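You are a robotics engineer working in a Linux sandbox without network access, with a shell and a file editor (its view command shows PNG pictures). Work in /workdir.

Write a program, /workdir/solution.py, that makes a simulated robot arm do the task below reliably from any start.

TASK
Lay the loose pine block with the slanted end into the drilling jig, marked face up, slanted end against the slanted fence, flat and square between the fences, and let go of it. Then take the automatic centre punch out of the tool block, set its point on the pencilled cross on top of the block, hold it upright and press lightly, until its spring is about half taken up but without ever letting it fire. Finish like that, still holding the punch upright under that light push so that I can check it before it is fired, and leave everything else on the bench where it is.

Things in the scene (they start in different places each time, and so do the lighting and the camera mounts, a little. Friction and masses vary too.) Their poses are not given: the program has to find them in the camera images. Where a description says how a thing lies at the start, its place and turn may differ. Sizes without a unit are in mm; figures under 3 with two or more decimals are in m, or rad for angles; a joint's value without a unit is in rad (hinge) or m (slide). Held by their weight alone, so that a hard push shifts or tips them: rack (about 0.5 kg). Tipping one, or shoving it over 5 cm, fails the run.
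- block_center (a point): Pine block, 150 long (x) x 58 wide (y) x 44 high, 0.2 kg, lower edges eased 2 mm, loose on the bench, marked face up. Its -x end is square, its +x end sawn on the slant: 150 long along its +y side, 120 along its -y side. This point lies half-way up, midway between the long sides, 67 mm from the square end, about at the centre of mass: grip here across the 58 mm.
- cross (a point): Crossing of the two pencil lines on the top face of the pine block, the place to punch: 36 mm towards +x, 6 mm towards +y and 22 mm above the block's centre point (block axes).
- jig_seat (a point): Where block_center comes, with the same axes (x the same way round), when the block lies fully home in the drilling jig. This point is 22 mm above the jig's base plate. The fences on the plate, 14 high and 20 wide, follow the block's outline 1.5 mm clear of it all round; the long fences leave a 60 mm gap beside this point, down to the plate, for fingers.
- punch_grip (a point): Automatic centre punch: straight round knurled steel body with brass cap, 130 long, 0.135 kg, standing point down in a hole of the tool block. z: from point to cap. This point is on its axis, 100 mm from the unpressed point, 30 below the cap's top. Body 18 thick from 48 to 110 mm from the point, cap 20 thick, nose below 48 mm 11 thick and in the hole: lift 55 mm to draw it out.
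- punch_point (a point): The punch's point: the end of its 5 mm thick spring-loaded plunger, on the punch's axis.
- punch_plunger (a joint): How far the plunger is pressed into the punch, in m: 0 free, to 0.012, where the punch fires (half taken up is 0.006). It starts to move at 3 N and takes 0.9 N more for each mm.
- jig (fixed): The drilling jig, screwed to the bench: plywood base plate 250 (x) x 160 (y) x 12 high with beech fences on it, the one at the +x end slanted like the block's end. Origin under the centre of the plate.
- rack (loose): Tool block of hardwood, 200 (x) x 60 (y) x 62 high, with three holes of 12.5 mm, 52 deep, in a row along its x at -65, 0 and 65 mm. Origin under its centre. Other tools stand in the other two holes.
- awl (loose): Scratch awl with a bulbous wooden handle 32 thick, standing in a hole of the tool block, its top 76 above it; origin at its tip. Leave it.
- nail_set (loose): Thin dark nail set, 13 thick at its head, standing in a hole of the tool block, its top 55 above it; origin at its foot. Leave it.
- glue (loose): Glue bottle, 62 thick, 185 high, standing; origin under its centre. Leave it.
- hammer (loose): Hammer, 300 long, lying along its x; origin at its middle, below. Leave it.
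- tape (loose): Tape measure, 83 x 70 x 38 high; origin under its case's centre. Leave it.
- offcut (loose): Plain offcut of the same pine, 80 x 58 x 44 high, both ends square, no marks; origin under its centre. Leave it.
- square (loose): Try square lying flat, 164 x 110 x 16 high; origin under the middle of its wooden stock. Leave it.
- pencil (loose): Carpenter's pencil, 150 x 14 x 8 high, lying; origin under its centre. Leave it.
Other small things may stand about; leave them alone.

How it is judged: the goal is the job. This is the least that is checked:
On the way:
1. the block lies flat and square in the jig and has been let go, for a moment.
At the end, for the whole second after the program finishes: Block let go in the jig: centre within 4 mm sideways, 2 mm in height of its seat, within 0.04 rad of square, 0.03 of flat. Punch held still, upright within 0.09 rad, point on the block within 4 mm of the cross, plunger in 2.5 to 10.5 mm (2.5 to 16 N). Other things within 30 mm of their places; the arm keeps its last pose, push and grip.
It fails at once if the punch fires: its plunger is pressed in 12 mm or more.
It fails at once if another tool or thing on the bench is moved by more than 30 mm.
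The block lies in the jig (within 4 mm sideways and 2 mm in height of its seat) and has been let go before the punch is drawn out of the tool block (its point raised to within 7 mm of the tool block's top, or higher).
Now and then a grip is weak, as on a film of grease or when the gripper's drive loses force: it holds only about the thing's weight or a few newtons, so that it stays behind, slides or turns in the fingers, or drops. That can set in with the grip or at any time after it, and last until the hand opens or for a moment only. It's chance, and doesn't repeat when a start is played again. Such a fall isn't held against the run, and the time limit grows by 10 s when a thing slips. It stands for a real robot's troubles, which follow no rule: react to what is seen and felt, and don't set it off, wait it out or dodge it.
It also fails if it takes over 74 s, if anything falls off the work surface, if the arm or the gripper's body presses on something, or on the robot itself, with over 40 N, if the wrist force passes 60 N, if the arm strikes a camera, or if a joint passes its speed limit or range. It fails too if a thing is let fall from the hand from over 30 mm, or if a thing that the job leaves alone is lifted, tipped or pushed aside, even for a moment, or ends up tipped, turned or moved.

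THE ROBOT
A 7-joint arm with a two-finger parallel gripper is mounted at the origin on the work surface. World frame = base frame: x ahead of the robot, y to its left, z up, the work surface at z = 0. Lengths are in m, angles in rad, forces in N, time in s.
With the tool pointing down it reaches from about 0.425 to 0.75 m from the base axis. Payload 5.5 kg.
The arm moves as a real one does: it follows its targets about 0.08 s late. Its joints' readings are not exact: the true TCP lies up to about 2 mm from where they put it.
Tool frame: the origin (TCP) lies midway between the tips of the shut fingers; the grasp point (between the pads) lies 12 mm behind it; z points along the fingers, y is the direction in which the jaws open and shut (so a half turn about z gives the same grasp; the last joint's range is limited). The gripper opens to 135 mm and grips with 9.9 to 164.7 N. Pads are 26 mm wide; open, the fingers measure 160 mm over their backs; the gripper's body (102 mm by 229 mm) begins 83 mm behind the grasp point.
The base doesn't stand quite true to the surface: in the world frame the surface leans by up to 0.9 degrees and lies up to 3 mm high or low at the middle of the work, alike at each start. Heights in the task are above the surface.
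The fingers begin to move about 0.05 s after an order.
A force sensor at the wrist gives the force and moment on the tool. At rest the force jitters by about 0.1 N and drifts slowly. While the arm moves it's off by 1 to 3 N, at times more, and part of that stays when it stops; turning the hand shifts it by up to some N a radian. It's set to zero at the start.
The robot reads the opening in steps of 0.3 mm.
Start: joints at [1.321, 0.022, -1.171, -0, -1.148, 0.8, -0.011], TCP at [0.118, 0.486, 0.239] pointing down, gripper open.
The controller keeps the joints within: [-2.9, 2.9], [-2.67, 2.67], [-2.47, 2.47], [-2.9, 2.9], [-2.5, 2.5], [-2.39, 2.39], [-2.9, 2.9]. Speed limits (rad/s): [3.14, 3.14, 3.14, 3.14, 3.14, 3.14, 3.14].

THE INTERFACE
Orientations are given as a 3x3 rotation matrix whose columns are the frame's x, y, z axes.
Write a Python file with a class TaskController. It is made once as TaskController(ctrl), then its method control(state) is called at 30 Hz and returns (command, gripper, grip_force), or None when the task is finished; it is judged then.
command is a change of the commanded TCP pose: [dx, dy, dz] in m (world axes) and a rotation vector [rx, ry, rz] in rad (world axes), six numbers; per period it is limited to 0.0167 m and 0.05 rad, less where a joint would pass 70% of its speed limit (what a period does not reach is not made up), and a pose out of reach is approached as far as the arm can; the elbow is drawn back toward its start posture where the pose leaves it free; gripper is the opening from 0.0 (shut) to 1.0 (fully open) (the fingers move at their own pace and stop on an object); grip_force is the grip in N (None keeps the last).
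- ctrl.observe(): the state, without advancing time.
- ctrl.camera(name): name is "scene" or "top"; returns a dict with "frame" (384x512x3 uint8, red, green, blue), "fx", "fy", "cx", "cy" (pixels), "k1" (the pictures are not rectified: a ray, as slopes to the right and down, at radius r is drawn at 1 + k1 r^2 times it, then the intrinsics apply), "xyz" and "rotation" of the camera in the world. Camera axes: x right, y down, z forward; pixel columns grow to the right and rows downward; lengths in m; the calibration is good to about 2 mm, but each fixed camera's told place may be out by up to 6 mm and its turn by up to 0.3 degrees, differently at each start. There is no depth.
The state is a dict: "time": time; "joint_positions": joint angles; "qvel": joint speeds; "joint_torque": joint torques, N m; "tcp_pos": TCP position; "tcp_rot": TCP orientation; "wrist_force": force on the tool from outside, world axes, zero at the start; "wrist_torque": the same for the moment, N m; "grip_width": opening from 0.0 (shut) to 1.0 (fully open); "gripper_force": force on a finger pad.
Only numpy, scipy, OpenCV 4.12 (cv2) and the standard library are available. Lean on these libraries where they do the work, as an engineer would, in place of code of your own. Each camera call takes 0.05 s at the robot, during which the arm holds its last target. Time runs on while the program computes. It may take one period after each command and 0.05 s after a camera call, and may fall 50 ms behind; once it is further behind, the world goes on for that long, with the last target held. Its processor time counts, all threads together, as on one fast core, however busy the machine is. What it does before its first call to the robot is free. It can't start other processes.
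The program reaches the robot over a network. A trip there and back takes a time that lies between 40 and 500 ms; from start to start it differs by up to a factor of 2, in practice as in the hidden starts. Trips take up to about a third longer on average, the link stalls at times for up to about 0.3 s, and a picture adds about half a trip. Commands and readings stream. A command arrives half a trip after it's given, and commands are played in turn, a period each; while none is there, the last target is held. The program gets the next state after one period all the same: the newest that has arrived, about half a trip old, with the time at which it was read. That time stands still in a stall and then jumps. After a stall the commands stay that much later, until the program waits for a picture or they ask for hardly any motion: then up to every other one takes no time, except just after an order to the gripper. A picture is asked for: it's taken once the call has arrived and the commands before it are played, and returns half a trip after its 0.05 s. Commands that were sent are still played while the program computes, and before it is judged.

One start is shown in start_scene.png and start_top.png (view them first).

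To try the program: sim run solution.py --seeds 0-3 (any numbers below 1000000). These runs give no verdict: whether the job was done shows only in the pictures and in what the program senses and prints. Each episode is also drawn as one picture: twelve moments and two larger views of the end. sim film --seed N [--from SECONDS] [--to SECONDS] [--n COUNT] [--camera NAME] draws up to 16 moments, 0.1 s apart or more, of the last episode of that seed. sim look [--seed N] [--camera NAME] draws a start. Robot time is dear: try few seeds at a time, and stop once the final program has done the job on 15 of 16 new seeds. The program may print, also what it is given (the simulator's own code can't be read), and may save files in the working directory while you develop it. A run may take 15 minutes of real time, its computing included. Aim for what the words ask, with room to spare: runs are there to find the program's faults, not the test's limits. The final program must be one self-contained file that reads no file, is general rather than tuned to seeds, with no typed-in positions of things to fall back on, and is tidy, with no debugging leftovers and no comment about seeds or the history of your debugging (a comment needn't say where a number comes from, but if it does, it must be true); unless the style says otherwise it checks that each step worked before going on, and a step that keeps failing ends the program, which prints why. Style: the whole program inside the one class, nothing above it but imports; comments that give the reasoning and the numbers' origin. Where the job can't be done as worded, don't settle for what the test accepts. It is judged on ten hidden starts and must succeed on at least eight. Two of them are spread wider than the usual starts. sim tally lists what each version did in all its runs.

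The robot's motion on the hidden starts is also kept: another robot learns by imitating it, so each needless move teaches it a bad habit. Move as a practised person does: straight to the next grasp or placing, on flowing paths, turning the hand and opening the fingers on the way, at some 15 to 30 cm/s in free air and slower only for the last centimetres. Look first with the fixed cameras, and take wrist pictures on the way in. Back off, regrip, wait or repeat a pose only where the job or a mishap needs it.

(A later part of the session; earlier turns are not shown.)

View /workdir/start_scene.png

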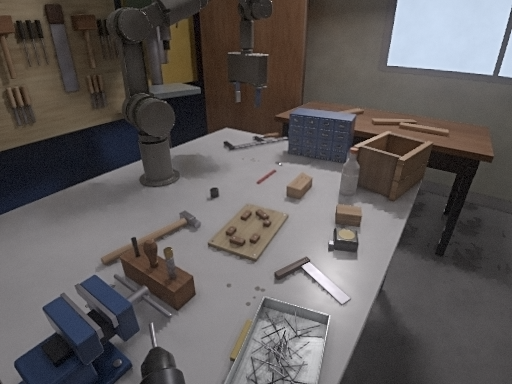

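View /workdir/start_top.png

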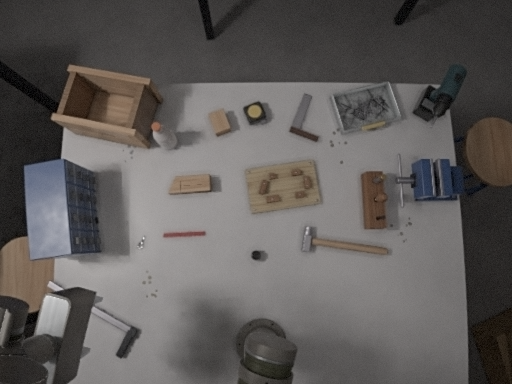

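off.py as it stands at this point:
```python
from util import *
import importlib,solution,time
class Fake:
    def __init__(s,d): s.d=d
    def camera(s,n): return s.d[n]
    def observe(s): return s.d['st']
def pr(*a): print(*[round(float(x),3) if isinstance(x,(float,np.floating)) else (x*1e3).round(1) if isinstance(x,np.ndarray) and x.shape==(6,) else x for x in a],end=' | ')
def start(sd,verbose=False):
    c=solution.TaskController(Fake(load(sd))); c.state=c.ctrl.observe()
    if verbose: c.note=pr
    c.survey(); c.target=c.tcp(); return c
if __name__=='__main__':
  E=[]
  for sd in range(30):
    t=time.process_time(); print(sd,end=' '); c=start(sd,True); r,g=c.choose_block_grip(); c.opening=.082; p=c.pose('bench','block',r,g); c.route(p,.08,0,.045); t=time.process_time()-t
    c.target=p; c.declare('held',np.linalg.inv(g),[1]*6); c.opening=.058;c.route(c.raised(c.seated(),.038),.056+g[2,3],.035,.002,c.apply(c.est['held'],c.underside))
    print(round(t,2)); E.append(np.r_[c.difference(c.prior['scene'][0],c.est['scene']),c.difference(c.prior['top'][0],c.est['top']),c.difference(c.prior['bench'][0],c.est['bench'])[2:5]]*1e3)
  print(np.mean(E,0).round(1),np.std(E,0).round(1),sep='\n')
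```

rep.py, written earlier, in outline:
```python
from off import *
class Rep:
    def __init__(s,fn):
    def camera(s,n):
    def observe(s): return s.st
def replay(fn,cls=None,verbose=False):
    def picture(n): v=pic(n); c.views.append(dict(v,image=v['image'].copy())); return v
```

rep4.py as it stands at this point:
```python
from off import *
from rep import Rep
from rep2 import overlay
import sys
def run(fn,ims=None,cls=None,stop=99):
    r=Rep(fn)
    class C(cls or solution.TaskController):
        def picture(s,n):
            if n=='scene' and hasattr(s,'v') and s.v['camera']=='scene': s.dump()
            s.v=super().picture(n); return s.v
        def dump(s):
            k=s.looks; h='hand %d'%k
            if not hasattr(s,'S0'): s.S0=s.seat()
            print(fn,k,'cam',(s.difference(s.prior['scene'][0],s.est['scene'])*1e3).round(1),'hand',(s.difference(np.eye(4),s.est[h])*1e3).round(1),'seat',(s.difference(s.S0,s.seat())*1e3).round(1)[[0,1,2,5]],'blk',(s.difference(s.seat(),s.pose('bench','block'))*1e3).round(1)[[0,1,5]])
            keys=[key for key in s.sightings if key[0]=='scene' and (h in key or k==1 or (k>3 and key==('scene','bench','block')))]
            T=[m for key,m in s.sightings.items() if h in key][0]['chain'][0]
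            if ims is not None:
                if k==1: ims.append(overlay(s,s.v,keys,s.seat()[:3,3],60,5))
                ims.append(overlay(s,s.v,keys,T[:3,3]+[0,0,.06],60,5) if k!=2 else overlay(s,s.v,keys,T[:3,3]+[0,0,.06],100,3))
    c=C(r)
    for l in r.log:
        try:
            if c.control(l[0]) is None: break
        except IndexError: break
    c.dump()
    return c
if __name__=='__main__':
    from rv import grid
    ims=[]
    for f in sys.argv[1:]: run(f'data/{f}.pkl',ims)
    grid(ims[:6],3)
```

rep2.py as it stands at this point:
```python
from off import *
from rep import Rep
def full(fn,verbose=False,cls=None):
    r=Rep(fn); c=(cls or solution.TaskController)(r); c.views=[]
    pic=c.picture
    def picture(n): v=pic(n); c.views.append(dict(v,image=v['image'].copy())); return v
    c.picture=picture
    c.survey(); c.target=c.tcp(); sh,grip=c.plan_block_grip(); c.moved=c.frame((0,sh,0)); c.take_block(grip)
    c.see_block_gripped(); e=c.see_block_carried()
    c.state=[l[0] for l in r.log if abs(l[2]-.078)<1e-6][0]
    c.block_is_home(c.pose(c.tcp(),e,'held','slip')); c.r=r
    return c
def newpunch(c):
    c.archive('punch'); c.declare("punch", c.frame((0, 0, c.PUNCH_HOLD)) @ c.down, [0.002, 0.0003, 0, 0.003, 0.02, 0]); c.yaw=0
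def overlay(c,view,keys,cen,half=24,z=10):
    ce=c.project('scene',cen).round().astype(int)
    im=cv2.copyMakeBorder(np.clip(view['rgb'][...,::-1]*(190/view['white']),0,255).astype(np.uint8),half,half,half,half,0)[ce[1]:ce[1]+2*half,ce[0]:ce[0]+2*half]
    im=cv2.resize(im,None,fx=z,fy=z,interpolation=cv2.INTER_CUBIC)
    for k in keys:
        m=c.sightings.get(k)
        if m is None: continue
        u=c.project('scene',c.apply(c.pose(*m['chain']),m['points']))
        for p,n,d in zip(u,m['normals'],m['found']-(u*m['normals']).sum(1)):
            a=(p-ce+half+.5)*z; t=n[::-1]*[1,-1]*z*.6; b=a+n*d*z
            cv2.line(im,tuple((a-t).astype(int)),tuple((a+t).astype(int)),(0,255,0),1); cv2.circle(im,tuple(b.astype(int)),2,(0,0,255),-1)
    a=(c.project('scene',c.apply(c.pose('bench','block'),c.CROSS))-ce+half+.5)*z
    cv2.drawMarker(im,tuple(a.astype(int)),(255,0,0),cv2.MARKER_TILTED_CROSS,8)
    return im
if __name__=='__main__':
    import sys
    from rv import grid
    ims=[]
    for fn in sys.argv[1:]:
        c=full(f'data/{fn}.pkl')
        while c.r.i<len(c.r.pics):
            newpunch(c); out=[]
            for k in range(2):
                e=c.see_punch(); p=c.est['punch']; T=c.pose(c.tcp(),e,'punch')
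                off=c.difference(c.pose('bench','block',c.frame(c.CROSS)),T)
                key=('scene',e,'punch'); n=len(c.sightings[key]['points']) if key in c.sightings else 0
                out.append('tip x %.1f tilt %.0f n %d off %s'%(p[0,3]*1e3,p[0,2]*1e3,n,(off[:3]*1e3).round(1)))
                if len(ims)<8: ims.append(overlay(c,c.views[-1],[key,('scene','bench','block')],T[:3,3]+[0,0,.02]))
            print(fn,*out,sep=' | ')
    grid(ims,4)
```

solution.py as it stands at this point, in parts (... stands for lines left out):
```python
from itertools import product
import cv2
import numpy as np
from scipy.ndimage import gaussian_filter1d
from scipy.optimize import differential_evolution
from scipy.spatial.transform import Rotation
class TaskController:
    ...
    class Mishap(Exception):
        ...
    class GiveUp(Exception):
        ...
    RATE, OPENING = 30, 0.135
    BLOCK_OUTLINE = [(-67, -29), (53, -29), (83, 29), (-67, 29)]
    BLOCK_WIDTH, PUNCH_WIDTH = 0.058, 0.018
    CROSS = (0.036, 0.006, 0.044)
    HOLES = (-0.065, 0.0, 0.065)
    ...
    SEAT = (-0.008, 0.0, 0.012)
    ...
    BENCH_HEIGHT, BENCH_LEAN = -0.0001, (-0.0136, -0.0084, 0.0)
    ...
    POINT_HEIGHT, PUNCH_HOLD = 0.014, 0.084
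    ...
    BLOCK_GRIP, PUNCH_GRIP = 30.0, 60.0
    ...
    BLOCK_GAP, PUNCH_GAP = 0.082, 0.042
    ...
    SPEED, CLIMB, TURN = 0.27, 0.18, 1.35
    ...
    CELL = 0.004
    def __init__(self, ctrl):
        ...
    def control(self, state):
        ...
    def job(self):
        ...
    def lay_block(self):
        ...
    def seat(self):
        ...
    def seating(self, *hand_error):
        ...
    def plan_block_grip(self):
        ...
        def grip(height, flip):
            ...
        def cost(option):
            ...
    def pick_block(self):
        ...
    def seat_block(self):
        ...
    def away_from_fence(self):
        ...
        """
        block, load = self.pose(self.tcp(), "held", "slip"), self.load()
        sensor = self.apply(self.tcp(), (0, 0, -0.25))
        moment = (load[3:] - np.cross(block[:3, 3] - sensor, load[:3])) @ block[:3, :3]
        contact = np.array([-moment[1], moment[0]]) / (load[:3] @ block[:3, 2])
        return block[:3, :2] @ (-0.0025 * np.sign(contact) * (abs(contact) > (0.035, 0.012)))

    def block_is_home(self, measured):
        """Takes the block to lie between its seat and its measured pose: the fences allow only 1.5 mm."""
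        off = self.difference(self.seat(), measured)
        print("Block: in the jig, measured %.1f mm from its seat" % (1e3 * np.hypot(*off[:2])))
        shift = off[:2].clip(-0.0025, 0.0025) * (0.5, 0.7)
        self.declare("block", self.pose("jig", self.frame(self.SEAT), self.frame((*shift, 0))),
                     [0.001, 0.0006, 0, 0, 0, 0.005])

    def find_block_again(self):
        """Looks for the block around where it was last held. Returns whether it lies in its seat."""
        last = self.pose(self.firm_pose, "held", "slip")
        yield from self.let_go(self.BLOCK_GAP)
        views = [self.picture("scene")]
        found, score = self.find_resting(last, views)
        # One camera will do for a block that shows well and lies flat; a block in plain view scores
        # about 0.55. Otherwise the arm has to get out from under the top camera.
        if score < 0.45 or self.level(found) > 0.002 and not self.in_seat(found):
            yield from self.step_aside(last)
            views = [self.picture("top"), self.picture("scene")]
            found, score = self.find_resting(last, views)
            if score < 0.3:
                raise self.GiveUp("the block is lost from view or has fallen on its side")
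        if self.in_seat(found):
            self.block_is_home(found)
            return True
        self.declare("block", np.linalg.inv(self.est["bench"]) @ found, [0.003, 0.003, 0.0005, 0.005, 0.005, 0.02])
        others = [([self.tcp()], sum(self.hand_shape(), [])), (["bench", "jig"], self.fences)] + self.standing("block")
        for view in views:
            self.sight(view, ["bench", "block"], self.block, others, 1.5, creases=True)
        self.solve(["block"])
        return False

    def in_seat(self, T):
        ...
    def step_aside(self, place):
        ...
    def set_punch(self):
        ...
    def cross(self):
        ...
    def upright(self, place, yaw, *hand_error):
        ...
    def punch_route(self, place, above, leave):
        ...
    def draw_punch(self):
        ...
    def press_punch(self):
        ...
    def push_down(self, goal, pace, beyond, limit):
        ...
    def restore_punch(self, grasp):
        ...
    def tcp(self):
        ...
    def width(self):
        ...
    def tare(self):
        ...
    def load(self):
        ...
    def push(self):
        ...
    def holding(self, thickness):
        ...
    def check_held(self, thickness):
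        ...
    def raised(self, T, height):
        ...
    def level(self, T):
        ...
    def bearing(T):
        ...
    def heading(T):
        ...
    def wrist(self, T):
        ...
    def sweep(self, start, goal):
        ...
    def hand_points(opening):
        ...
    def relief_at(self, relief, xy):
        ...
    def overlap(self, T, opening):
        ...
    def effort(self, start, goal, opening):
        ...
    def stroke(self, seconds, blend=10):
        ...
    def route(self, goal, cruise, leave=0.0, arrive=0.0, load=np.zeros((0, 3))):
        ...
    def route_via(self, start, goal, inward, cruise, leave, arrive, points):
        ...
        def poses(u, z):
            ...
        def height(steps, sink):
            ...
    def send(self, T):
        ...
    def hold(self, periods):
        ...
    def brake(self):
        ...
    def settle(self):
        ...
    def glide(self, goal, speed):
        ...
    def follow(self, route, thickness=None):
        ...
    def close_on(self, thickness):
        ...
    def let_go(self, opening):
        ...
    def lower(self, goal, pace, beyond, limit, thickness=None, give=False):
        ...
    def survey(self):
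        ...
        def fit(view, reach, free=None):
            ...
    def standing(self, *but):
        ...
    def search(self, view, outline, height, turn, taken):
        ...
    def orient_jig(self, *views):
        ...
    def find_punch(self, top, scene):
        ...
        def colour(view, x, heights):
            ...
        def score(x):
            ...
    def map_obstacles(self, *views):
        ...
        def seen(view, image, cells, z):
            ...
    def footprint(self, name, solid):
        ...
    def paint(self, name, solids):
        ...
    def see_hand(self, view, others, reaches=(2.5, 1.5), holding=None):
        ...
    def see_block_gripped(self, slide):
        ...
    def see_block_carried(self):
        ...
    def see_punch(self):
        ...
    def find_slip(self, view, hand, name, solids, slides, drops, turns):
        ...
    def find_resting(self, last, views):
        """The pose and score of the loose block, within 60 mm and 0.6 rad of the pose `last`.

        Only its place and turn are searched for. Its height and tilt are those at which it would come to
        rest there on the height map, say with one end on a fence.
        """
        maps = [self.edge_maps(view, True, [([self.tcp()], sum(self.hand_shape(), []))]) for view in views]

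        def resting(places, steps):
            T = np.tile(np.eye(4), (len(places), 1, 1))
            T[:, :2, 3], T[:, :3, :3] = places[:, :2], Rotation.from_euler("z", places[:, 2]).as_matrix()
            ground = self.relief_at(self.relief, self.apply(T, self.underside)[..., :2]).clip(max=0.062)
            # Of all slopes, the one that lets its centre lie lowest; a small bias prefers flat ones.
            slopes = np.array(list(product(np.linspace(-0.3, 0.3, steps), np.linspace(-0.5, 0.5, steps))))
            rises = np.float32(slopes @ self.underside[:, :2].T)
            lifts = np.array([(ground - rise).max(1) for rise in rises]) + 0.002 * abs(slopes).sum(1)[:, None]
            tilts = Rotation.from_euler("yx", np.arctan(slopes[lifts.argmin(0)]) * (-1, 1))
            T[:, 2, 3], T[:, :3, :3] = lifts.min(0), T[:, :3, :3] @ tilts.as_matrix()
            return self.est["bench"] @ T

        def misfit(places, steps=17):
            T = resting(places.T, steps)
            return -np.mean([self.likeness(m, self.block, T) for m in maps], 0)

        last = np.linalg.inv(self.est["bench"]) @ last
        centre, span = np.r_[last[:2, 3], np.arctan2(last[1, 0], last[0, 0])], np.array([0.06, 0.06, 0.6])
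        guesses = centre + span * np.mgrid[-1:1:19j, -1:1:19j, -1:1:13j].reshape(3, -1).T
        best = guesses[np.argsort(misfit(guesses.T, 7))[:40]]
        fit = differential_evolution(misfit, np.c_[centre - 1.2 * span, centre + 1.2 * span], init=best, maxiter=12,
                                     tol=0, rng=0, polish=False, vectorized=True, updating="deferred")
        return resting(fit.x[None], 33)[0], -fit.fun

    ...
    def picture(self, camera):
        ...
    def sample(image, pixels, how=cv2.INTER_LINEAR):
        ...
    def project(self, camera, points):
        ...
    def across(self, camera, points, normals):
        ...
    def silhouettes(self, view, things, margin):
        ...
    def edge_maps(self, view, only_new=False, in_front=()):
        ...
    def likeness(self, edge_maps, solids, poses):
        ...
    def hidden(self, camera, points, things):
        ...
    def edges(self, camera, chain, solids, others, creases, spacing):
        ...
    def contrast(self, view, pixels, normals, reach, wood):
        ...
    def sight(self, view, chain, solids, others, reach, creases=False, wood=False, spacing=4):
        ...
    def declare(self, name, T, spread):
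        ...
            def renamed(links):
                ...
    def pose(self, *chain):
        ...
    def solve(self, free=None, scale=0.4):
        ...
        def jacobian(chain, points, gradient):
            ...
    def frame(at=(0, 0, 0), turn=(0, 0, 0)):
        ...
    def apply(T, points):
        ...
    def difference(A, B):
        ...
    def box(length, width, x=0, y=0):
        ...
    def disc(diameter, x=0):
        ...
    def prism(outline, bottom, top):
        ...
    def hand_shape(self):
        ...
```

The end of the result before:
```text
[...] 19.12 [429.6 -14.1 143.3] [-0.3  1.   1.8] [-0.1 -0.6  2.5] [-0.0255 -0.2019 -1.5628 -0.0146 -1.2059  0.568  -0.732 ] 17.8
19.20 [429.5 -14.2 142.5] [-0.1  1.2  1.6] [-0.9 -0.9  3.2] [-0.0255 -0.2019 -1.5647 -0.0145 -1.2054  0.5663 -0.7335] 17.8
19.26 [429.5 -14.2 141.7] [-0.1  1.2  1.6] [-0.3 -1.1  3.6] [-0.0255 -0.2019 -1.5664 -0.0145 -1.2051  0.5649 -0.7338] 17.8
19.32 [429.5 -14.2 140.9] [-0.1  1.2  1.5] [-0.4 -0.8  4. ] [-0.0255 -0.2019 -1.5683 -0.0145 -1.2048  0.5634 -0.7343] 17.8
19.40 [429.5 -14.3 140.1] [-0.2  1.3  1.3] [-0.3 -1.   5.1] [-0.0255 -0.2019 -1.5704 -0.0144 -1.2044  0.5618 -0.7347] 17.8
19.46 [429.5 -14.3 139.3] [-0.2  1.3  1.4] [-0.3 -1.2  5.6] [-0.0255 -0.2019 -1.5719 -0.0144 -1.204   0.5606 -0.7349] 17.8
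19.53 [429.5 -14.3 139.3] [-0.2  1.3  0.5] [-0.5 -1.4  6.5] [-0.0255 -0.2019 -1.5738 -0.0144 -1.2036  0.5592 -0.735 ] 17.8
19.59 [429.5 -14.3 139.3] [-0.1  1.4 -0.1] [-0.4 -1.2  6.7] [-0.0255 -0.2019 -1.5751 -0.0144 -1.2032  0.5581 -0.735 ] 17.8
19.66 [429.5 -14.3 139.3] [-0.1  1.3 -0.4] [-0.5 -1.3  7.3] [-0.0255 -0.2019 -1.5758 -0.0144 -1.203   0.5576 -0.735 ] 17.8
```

```bash
cd /workdir && cp solution.py v4.py && python3 - <<'E'
s=open('solution.py').read()
def rep(a,b):
    global s
    assert s.count(a)==1,a
    s=s.replace(a,b)
a=s.index("    def block_is_home"); b=s.index("    def find_block_again")
s=s[:a]+'''    def block_is_home(self, measured):
        """Notes where the block lies, for aiming the punch.

        Across the jig it lies where the jaws left it. Lengthwise, part of a measured offset is only error
        in where they held it. Its height is left loose: otherwise the scene camera, which cannot tell
        higher from further away, would overrule the hand on how far away it is.
        """
        shift = self.difference(self.seat(), measured)[:2] * (0.6, 1)
        print("Block: in the jig")
        self.declare("block", self.pose("jig", self.frame(self.SEAT), self.frame((*shift, 0))),
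                     [0.0012, 0.0005, 0.002, 0, 0, 0.005])

'''+s[b:]
rep('''        return resting(fit.x[None], 33)[0], -fit.fun
''','''        # The seat is too tight a place for the map's cells and the search, so it is tried on its own.
        seats = self.seat() @ np.array([self.frame((x, y, 0)) for x, y in product((0, -0.001, 0.001), repeat=2)])
        seated = scores(seats).max()
        return (self.seat(), seated) if seated > -fit.fun - 0.01 else (resting(fit.x[None], 33)[0], -fit.fun)
''')
rep('''        def misfit(places, steps=17):
            T = resting(places.T, steps)
            return -np.mean([self.likeness(m, self.block, T) for m in maps], 0)
''','''        def scores(poses):
            return np.mean([self.likeness(m, self.block, poses) for m in maps], 0)

        def misfit(places, steps=17):
            return -scores(resting(places.T, steps))
''')
open('solution.py','w').write(s)
E
cat > t13.py <<'E'
from off import *
from rep import Rep
import v4
for fn in ('i21','i22','i23','i25','i26'):
    r=Rep(f'data/{fn}.pkl')
    class C(v4.TaskController):
        def find_resting(s,last,views):
            T,sc=super().find_resting(last,views)
            maps=[s.edge_maps(v,True,[([s.tcp()],sum(s.hand_shape(),[]))]) for v in views]
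            seats=s.seat()@np.array([s.frame((x,y,0)) for x in (0,-.001,.001) for y in (0,-.001,.001)])
            print(fn,len(views),'DE %.3f'%sc,(s.difference(s.seat(),T)*1e3).round(0),'seat %.3f'%np.mean([s.likeness(m,s.block,seats) for m in maps],0).max()); return T,sc
    c=C(r)
    for l in r.log:
        try:
            if c.control(l[0]) is None: break
        except (IndexError,AssertionError): break
E
python3 t13.py | grep DE; python3 rep4.py i29 | cut -c1-200
```

```text
i21 1 DE 0.606 [-414.   60.  -12.    0.    0. 2135.] seat 0.098
i22 1 DE 0.559 [-183.   48.   -6.    3.  -93.   61.] seat 0.145
i22 2 DE 0.556 [-183.   48.   -6.    2.  -93.   52.] seat 0.217
i25 1 DE 0.549 [137. 117. -12.  -0.   0. -30.] seat 0.156
data/i29.pkl 1 cam [-2.5 -4.4  0.9 -0.5 -2.3 -2. ] hand [-0.  -0.1 -0.1  0.1 -0.6 -0.5] seat [ 0.  0. -0.  0.] blk [  377.5    53.7 -2356.2]
data/i29.pkl 2 cam [-1.8 -5.7  1.7 -0.8 -2.1 -3.7] hand [-0.1 -0.1  0.3  0.3  0.3  0.5] seat [1.7 0.2 0.  0.6] blk [  377.6    53.7 -2356.4]
Block: it has landed on a fence (14 mm high); shifting it
Block: in the jig
data/i29.pkl 3 cam [-1.4 -5.4  2.6 -0.6 -2.  -4.4] hand [ 0.2  0.2 -0.2 -0.9 -0.7 -0.7] seat [ 2.1 -0.2 -0.   1.6] blk [ 1.8  3.6 -0. ]
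data/i29.pkl 4 cam [-1.7 -5.2  3.2 -0.4 -1.8 -4.5] hand [ 0.2  0.1 -0.4 -0.2  0.  -0.1] seat [ 2.3 -0.2 -0.1  1.2] blk [2.1 3.4 1.4]
Punch: not well set on the cross; lifting it to aim again
data/i29.pkl 5 cam [-2.2 -5.1  3.1 -0.5 -1.4 -4.7] hand [-0.3  0.1 -0.3 -0.4  0.5 -0.2] seat [ 2.1 -0.2 -0.1  1.1] blk [2.4 3.4 1.2]
data/i29.pkl 6 cam [-2.5 -5.5  2.9 -0.8 -1.2 -4.9] hand [-0.3 -0.1  0.1 -1.2  0.3 -0.2] seat [ 2.1 -0.1 -0.1  0.9] blk [2.5 3.3 1.8]
Punch: held 1.8 mm from the cross, leaning 0.002 rad, at 8.2 N (plunger in 5.8 mm)
data/i29.pkl 7 cam [-2.9 -5.6  3.1 -0.9 -0.8 -5.1] hand [-0.2  0.1 -0.2 -0.4  1.  -0.5] seat [ 2.1 -0.1 -0.1  0.9] blk [2.5 3.2 0.5]
```

```bash
cd /workdir && cat > t13.py <<'E'
from off import *
from rep import Rep
for fn in ('i23','i26'):
    r=Rep(f'data/{fn}.pkl'); c=solution.TaskController(r); c.state=r.log[0][0]
    c.survey(); sh,grip=c.plan_block_grip(); c.declare("held", np.linalg.inv(grip), [0.01, 0.0002, 0.005, 0.003, 0.02, 0.003]); c.declare("slip", np.eye(4), [0] * 6)
    c.see_block_gripped(np.eye(4))
    if fn=='i26': c.see_block_carried()
    for vs in (['scene'],['top','scene']):
        views=[c.picture(n) for n in vs]
        T,sc=c.find_resting(c.seat()@c.frame((.001,-.001,0)),views)
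        maps=[c.edge_maps(v,True,[([c.tcp()],sum(c.hand_shape(),[]))]) for v in views]
        seats=c.seat()@np.array([c.frame((x,y,0)) for x in (0,-.001,.001) for y in (0,-.001,.001)])
        print(fn,vs,'best %.3f'%sc,(c.difference(c.seat(),T)*1e3).round(0),'seat %.3f'%np.mean([c.likeness(m,c.block,seats) for m in maps],0).max())
E
python3 t13.py
```

```text
i23 ['scene'] best 0.472 [ -2.   2.   8.  95.  92. -21.] seat 0.401
i23 ['top', 'scene'] best 0.502 [ -8.  -1.   8.  63. 112.  -5.] seat 0.437
i26 ['scene'] best 0.473 [0. 0. 0. 0. 0. 0.] seat 0.473
i26 ['top', 'scene'] best 0.570 [0. 0. 0. 0. 0. 0.] seat 0.570
```

```bash
cd /workdir && sed -n 1,405p solution.py; awk 'length>120{print FILENAME": "FNR": "length}' solution.py; python3 -m pyflakes solution.py 2>&1 | head
```

```text
from itertools import product

import cv2
import numpy as np
from scipy.ndimage import gaussian_filter1d
from scipy.optimize import differential_evolution
from scipy.spatial.transform import Rotation


class TaskController:
    """Lays the block in the jig, then holds the centre punch half pressed on the cross.

    The job is one generator that yields a command per period. All it knows of the scene is a set
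    of named 4x4 frames (self.est); a thing's pose is a chain of them, such as bench * jig. The fences
    leave 1.5 mm, but the cameras are placed only to 6 mm, so the edges of the things and of the hand
    itself are measured in every picture, and all frames, the cameras' included, are fitted to them
    together. That puts the things into the frame in which the arm reads its own position. The last
    millimetres of height are felt with the wrist sensor.

    Lengths are in m, except for the outlines and heights that solids are built from, which are in mm.
    """

    class Mishap(Exception):
        """A step went wrong in a way that another try can mend."""

    class GiveUp(Exception):
        """The job cannot go on."""

    # From the task's description. The block's frame lies under its centre point, on its underside.
    RATE, OPENING = 30, 0.135
    BLOCK_OUTLINE = [(-67, -29), (53, -29), (83, 29), (-67, 29)]
    BLOCK_WIDTH, PUNCH_WIDTH = 0.058, 0.018
    CROSS = (0.036, 0.006, 0.044)
    HOLES = (-0.065, 0.0, 0.065)

    # In pictures of the jig the block's 150 mm are centred on the plate: its centre point is 75 - 67 mm to -x.
    SEAT = (-0.008, 0.0, 0.012)
    # The base stands alike at each start, so the surface's lean and its height at the base axis were
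    # worked out once, from touching it with the fingertips.
    BENCH_HEIGHT, BENCH_LEAN = -0.0001, (-0.0136, -0.0084, 0.0)
    # The punch rests on its shoulder, 48 mm from the point, on the 62 mm tool block. With the TCP 84 mm
    # from the point the pads end just under the thicker cap, which catches on them if the grip weakens.
    POINT_HEIGHT, PUNCH_HOLD = 0.014, 0.084
    # The block weighs 2 N and may give a little in the fingers as the fences guide it; the punch must
    # not creep under a push of 8.4 N (3 N + 6 mm * 0.9 N/mm).
    BLOCK_GRIP, PUNCH_GRIP = 30.0, 60.0
    # Openings: 12 mm to spare on each side of the block and of the punch's body.
    BLOCK_GAP, PUNCH_GAP = 0.082, 0.042
    # Speeds in free air: across, up or down, and turning (90 % of the limit of 0.05 rad a period).
    SPEED, CLIMB, TURN = 0.27, 0.18, 1.35
    # Cell size of the maps of the bench; about a pixel of the top camera.
    CELL = 0.004

    def __init__(self, ctrl):
        self.ctrl = ctrl
        cv2.setNumThreads(1)
        self.est, self.prior, self.sightings, self.ties = {}, {}, {}, []
        self.lens, self.background, self.looks = {}, {}, 0
        self.opening, self.grip = self.OPENING, self.BLOCK_GRIP
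        self.down = self.frame(turn=(np.pi, 0, 0))
        self.grid = np.mgrid[0:1:self.CELL, -0.8:0.8:self.CELL].transpose(1, 2, 0)

        # Each thing is a list of convex solids. The fences' lengths were read from pictures of the jig.
        self.plate = [self.prism(self.box(250, 160), 0, 12)]
        slanted = self.box(20, 52) @ self.frame(turn=(0, 0, -np.arctan2(30, 58)))[:2, :2].T + (70, -4)
        self.fences = [self.prism(outline, 12, 26) for outline in (
            self.box(32, 20, -54, 40.5), self.box(32, 20, -54, -40.5), self.box(45, 20, 44.5, 40.5),
            self.box(22, 20, 33, -40.5), self.box(20, 48, -86.5), slanted)]
        self.block = [self.prism(self.BLOCK_OUTLINE, 0, 44)]
        self.rack = [self.prism(self.box(200, 60), 0, 62)]
        # Room for any tool in each hole: as thick as the awl and as tall as the punch.
        self.tools = [self.prism(self.disc(32, 1e3 * x), 62, 144) for x in self.HOLES]
        # Plunger, nose and body, without the tapers between them and the end that is pressed in.
        self.punch = [self.prism(self.disc(5), 7, 22), self.prism(self.disc(11), 28, 48),
                      self.prism(self.disc(18), 48, 110)]
        # Points that cover the block's underside, 3 mm in from its outline.
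        self.underside = np.array([(-0.064 + a * (0.129 + 0.52 * y), y, 0)
                                   for a in np.linspace(0, 1, 9) for y in np.linspace(-0.026, 0.026, 5)])
        self.script = self.job()

    def control(self, state):
        self.state = state
        try:
            return next(self.script), self.opening / self.OPENING, self.grip
        except StopIteration:
            return None
        except self.GiveUp as why:
            print("Stopped:", why)
            return None

    def job(self):
        self.survey()
        yield from self.lay_block()
        yield from self.set_punch()

    # ---------------------------------------------------------------------------------------- the block

    def lay_block(self):
        for _ in range(5):
            try:
                yield from self.pick_block()
                yield from self.seat_block()
                return
            except self.Mishap as what:
                print("Block:", what)
                if (yield from self.find_block_again()):
                    return
        raise self.GiveUp("the block did not get into the jig in five tries")

    def seat(self):
        return self.pose("bench", "jig", self.frame(self.SEAT))

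    def seating(self, *hand_error):
        """The TCP pose at which the block, as it lies in the fingers, is in its seat."""
        return self.seat() @ np.linalg.inv(self.pose(*hand_error, "held", "slip"))

    def plan_block_grip(self):
        """Returns how far to slide the block sideways first (mostly 0) and the TCP pose on the block.

        The lowest grip is best: it puts the pads above the centre of mass with 28 mm of wood to slide
        on. Of the two half turns, the one with less turning on the way there and to the jig is taken.
        """
        lying = self.pose("bench", "block")

        def grip(height, flip):
            return self.frame((0, 0, height), (0, 0, flip)) @ self.down

        def cost(option):
            shift, height, flip = option
            pick, place = lying @ self.frame((0, shift, 0)) @ grip(height, flip), self.seat() @ grip(height, flip)
            return (self.effort(self.target, pick, self.BLOCK_GAP) + self.effort(pick, place, self.BLOCK_GAP)
                    + 100 * (height - 0.016) + (2 + 20 * abs(shift) if shift else 0))

        shifts = (0, -0.02, 0.02, -0.035, 0.035, -0.05, 0.05) if self.level(lying) < 0.002 else (0,)
        shift, height, flip = min(product(shifts, (0.016, 0.022, 0.028), (0, np.pi)), key=cost)
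        return shift, grip(height, flip)

    def pick_block(self):
        """Grips the block and carries it to just above the jig."""
        shift, grip = self.plan_block_grip()
        lying, slide = self.pose("bench", "block"), self.frame((0, shift, 0))
        pick = lying @ slide @ grip
        self.opening, self.grip = self.BLOCK_GAP, self.BLOCK_GRIP
        if shift:
            # Something tall is in the way of the gripper's wide body. The hand comes down leaning away
            # from it and straightens as it draws the block clear: a leaning grip would cock the block.
            side = np.sign(shift)
            leaning = [lying @ self.frame((0, 0.005 * side, 0.004), (-roll * side, 0, 0)) @ grip
                       for roll in (0.15, 0.25, 0.35)]
            first = min(leaning, key=lambda T: self.overlap(T, self.BLOCK_GAP))
            yield from self.follow(self.route(first, cruise=0.08, arrive=0.05))
            yield from self.glide(pick, 0.06)
        else:
            yield from self.follow(self.route(pick, cruise=0.08, arrive=0.045))
        for _ in range(3):
            # "held" is the block in the fingers as gripped, "slip" what it moves there afterwards.
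            # The jaws centre it and square it; along them and in pitch it may lie as it likes.
            self.declare("held", np.linalg.inv(grip), [0.01, 0.0002, 0.005, 0.003, 0.02, 0.003])
            self.declare("slip", np.eye(4), [0] * 6)
            yield from self.close_on(self.BLOCK_WIDTH)
            self.see_block_gripped(slide)
            # The underside travels 56 mm up, over the 44 mm offcut and all lower things, and stops
            # 24 mm above the fences, which leaves room for a block that has slipped.
            route = self.route(self.raised(self.seating(), 0.038), cruise=0.056 + grip[2, 3], leave=0.035,
                               arrive=0.002, load=self.apply(self.est["held"], self.underside))
            if (yield from self.follow(route, self.BLOCK_WIDTH)):
                return
            print("Block: the grip is weak; setting it down to grip again")
            yield from self.lower(pick, ((0, 0.012), (0.012, 0.028)), 0, 8, self.BLOCK_WIDTH)
            yield from self.let_go(self.BLOCK_GAP)
            yield from self.glide(pick, 0.08)
        raise self.Mishap("the grip stays weak")

    def seat_block(self):
        """Corrects the aim by a picture, lowers the block between the fences and lets go."""
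        yield from self.settle()
        self.check_held(self.BLOCK_WIDTH)
        error = self.see_block_carried()
        self.tare()
        goal = self.seating(error)
        pace = (0.002, 0.006, 0.018, 0.032), (0.006, 0.014, 0.014, 0.09)
        for _ in range(4):
            touched, resisted = yield from self.lower(goal, pace, 0.006, 8, self.BLOCK_WIDTH, give=True)
            height = self.level(self.tcp()) - self.level(goal)
            if not (touched and 0.009 < height < 0.018):
                break
            print("Block: it has landed on a fence (14 mm high); shifting it")
            goal = self.frame(self.away_from_fence()) @ self.raised(self.tcp(), -height)
            yield from self.glide(self.raised(goal, height + 0.006), 0.03)
        self.check_held(self.BLOCK_WIDTH)
        last = self.pose(self.tcp(), error, "held", "slip")
        yield from self.let_go(self.BLOCK_GAP)
        # It is home if it stopped at the plate's height and did not slide in the fingers on the way.
        if not (touched and abs(height) < 0.004 and resisted < 0.005):
            raise self.Mishap("it did not come down cleanly on the plate")
        self.block_is_home(last)

    def away_from_fence(self):
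        """A step away from the side or end on which the block bears, as told by the wrist moment.

        The step is 2.5 mm: well within the 3.5 mm that clearance and eased edges forgive each way.
        The sensor lies 0.25 m behind the TCP, by the ratio of moment to force in sideways contacts.
        """
        block, load = self.pose(self.tcp(), "held", "slip"), self.load()
        sensor = self.apply(self.tcp(), (0, 0, -0.25))
        moment = (load[3:] - np.cross(block[:3, 3] - sensor, load[:3])) @ block[:3, :3]
        contact = np.array([-moment[1], moment[0]]) / (load[:3] @ block[:3, 2])
        return block[:3, :2] @ (-0.0025 * np.sign(contact) * (abs(contact) > (0.035, 0.012)))

    def block_is_home(self, measured):
        """Notes where the block lies, for aiming the punch.

        Across the jig it lies where the jaws left it. Lengthwise, part of a measured offset is only error
        in where they held it. Its height is left loose: otherwise the scene camera, which cannot tell
        higher from further away, would overrule the hand on how far away it is.
        """
        shift = self.difference(self.seat(), measured)[:2] * (0.6, 1)
        print("Block: in the jig")
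        self.declare("block", self.pose("jig", self.frame(self.SEAT), self.frame((*shift, 0))),
                     [0.0012, 0.0005, 0.002, 0, 0, 0.005])

    def find_block_again(self):
        """Looks for the block around where it was last held. Returns whether it lies in its seat."""
        last = self.pose(self.firm_pose, "held", "slip")
        yield from self.let_go(self.BLOCK_GAP)
        views = [self.picture("scene")]
        found, score = self.find_resting(last, views)
        # One camera will do for a block that shows well and lies flat; a block in plain view scores
        # about 0.55. Otherwise the arm has to get out from under the top camera.
        if score < 0.45 or self.level(found) > 0.002 and not self.in_seat(found):
            yield from self.step_aside(last)
            views = [self.picture("top"), self.picture("scene")]
            found, score = self.find_resting(last, views)
            if score < 0.3:
                raise self.GiveUp("the block is lost from view or has fallen on its side")
        if self.in_seat(found):
            self.block_is_home(found)
            return True
        self.declare("block", np.linalg.inv(self.est["bench"]) @ found, [0.003, 0.003, 0.0005, 0.005, 0.005, 0.02])
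        others = [([self.tcp()], sum(self.hand_shape(), [])), (["bench", "jig"], self.fences)] + self.standing("block")
        for view in views:
            self.sight(view, ["bench", "block"], self.block, others, 1.5, creases=True)
        self.solve(["block"])
        return False

    def in_seat(self, T):
        off = self.difference(self.seat(), T)
        return np.hypot(*off[:2]) < 0.005 and off[2] < 0.002 and np.linalg.norm(off[3:]) < 0.06

    def step_aside(self, place):
        """Swings the arm 0.6 rad or more away from a place, to the other half of the bench, drawn in."""
        bearing = self.bearing(place)
        aside = bearing - np.copysign(max(0.6, abs(bearing) + 0.05), bearing)
        yaw = self.heading(self.target) + aside - self.bearing(self.target)
        goal = self.pose("bench", self.frame((0.46 * np.cos(aside), 0.46 * np.sin(aside), 0.13), (0, 0, yaw)))
        yield from self.follow(self.route(goal @ self.down, cruise=0.1, leave=0.05))
        yield from self.settle()

    # ---------------------------------------------------------------------------------------- the punch

    def set_punch(self):
        self.paint("block", self.block)
        at = self.pose("bench", "rack", self.frame((self.hole, 0, self.POINT_HEIGHT + self.PUNCH_HOLD)))
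        # The punch is round, so any turn of the hand that clears the other tools will do.
        grasp = min((at @ self.frame(turn=(0, 0, yaw)) @ self.down for yaw in np.arange(0, 2 * np.pi, 0.1)),
                    key=lambda T: self.effort(self.target, T, self.PUNCH_GAP))
        self.grip = self.PUNCH_GRIP
        above_block = self.level(self.target) + 0.035
        for command in self.follow(self.route(grasp, cruise=0.08, leave=0.04, arrive=0.056)):
            if self.level(self.tcp()) > above_block:
                self.opening = self.PUNCH_GAP
            yield command
        for _ in range(4):
            grasp = self.target
            try:
                yield from self.draw_punch()
                yield from self.press_punch()
                return
            except self.Mishap as what:
                print("Punch:", what)
                yield from self.restore_punch(grasp)
        raise self.GiveUp("the punch could not be held firmly in four tries")

    def cross(self):
        return self.pose("bench", "block", self.frame(self.CROSS))

    def upright(self, place, yaw, *hand_error):
        """The TCP pose at which the punch stands upright with its unpressed point at a place."""
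        T = self.pose("bench", self.frame(turn=(0, 0, yaw)))
        T[:3, 3] = place[:3, 3]
        return T @ np.linalg.inv(self.pose(*hand_error, "punch"))

    def punch_route(self, place, above, leave):
        """A route to above a place. The point travels 85 mm up, 23 mm over the tool block's top.

        The jaws centre the punch in one direction. The hand ends with the other one square to the scene
        camera's line of sight, where an offset or a lean shows in full.
        """
        ray = place[:3, 3] - self.est["scene"][:3, 3]
        self.yaw = min(np.arctan2(ray[1], ray[0]) + np.array([-0.5, 0.5]) * np.pi,
                       key=lambda yaw: self.effort(self.target, self.upright(place, yaw), self.PUNCH_WIDTH))
        return self.route(self.raised(self.upright(place, self.yaw), above), cruise=self.PUNCH_HOLD + 0.085,
                          leave=leave, arrive=0.002, load=[self.est["punch"][:3, 3]])

    def draw_punch(self):
        """Grips the punch and carries it to 18 mm above the cross."""
        self.declare("punch", self.frame((0, 0, self.PUNCH_HOLD)) @ self.down, [0.003, 0, 0, 0, 0.02, 0])
        yield from self.close_on(self.PUNCH_WIDTH)
        if not (yield from self.follow(self.punch_route(self.cross(), 0.018, leave=0.06), self.PUNCH_WIDTH)):
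            raise self.Mishap("the grip is weak")

    def press_punch(self):
        """Corrects the aim by a picture, takes up half the spring, and checks place, lean and push."""
        for attempt in range(3):
            if attempt:
                print("Punch: not well set on the cross; lifting it to aim again")
                yield from self.glide(self.raised(self.target, 0.024), 0.08)
            yield from self.settle()
            self.check_held(self.PUNCH_WIDTH)
            error = self.see_punch()
            self.tare()
            # At 12 mm/s the arm runs on for about 1.5 mm after the reading, so 7 N ends near 8.4 N.
            goal, pace = self.upright(self.cross(), self.yaw, error), ((0.003, 0.012), (0.012, 0.029))
            miss, lean = yield from self.push_down(goal, pace, 0.016, 7)
            if self.push() < 7.3:
                miss, lean = yield from self.push_down(self.target, ((0,), (0.005,)), 0.008, 7.9)
            if self.push() < 6.5 or self.state["gripper_force"] < 0.6 * self.grip:
                raise self.Mishap("the grip does not hold the push")
            # Tighter than the job's 4 mm and 0.09 rad, as the picture is good to a millimetre or so.
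            if miss < 0.0025 and lean < 0.05 and self.push() < 11:
                print("Punch: held %.1f mm from the cross, leaning %.3f rad, at %.1f N (plunger in %.1f mm)"
                      % (1e3 * miss, lean, self.push(), (self.push() - 3) / 0.9))
                return
        raise self.GiveUp("the punch stays %.1f mm from the cross, leaning %.3f rad, at %.1f N"
                          % (1e3 * miss, lean, self.push()))

    def push_down(self, goal, pace, beyond, limit):
        """Presses to a force, then measures the point's distance from the cross and the punch's lean."""
        touched, _ = yield from self.lower(goal, pace, beyond, limit, self.PUNCH_WIDTH)
        if not touched:
            raise self.Mishap("it slides in the fingers under the push")
        yield from self.hold(6)
        error = self.see_punch()
        point = np.linalg.inv(self.cross()) @ self.pose(self.tcp(), error, "punch")
        return np.hypot(*point[:2, 3]), np.hypot(*point[:2, 2])

    def restore_punch(self, grasp):
        """Stands the punch in its hole, the one place where the hand can open, and readies a fresh grip."""
        goal, drawn = grasp, np.linalg.norm(self.difference(grasp, self.firm_pose)[:2]) > 0.006
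        if drawn and self.holding(self.PUNCH_WIDTH):
            # The hole is under the place where the pads met the punch, however it has turned between them.
            between = self.apply(self.est["punch"], (0, 0, self.PUNCH_HOLD + 0.012))[0]
            hole = grasp @ self.frame((between, 0, self.PUNCH_HOLD))
            yield from self.follow(self.punch_route(hole, 0.062, leave=0.03))
            yield from self.settle()
            error = self.see_punch()
            self.tare()
            goal = self.upright(hole, self.yaw, error)
            grasp = self.pose("bench", self.frame(turn=(0, 0, self.yaw)), self.down)
            grasp[:3, 3] = self.raised(hole, self.PUNCH_HOLD)[:3, 3]
        if self.holding(self.PUNCH_WIDTH):
            # It may have slid some 20 mm up the fingers. 6 N is far from firing, should it miss the hole.
            yield from self.lower(goal, ((0.003, 0.012), (0.012, 0.028)), 0.022 if drawn else 0.004, 6, give=drawn)
            if self.level(self.tcp()) > self.level(goal) + 0.02:
                raise self.GiveUp("the punch will not go back into its hole for a fresh grip")
        elif drawn:
            raise self.GiveUp("the punch has fallen out of the hand")
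        yield from self.let_go(self.PUNCH_GAP)
        yield from self.glide(grasp, 0.08)

    # ------------------------------------------------------------------------------------------ readings

    def tcp(self):
        T = np.eye(4)
        T[:3, :3], T[:3, 3] = self.state["tcp_rot"], self.state["tcp_pos"]
        return T

    def width(self):
        return self.state["grip_width"] * self.OPENING

    def tare(self):
        self.rest = np.r_[self.state["wrist_force"], self.state["wrist_torque"]]

    def load(self):
        return np.r_[self.state["wrist_force"], self.state["wrist_torque"]] - self.rest

    def push(self):
        return self.load()[:3] @ self.est["bench"][:3, 2]

    def holding(self, thickness):
        """Whether the thing still keeps the fingers apart; remembers the last pose at which it did."""
        held = self.width() > thickness - 0.005
        if held:
            self.firm_pose = self.tcp()
        return held

    def check_held(self, thickness):
        if not self.holding(thickness):
            raise self.Mishap("it is not between the fingers")

    # ------------------------------------------------------------------------------------------ planning

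    def raised(self, T, height):
        return self.frame(height * self.est["bench"][:3, 2]) @ T
```

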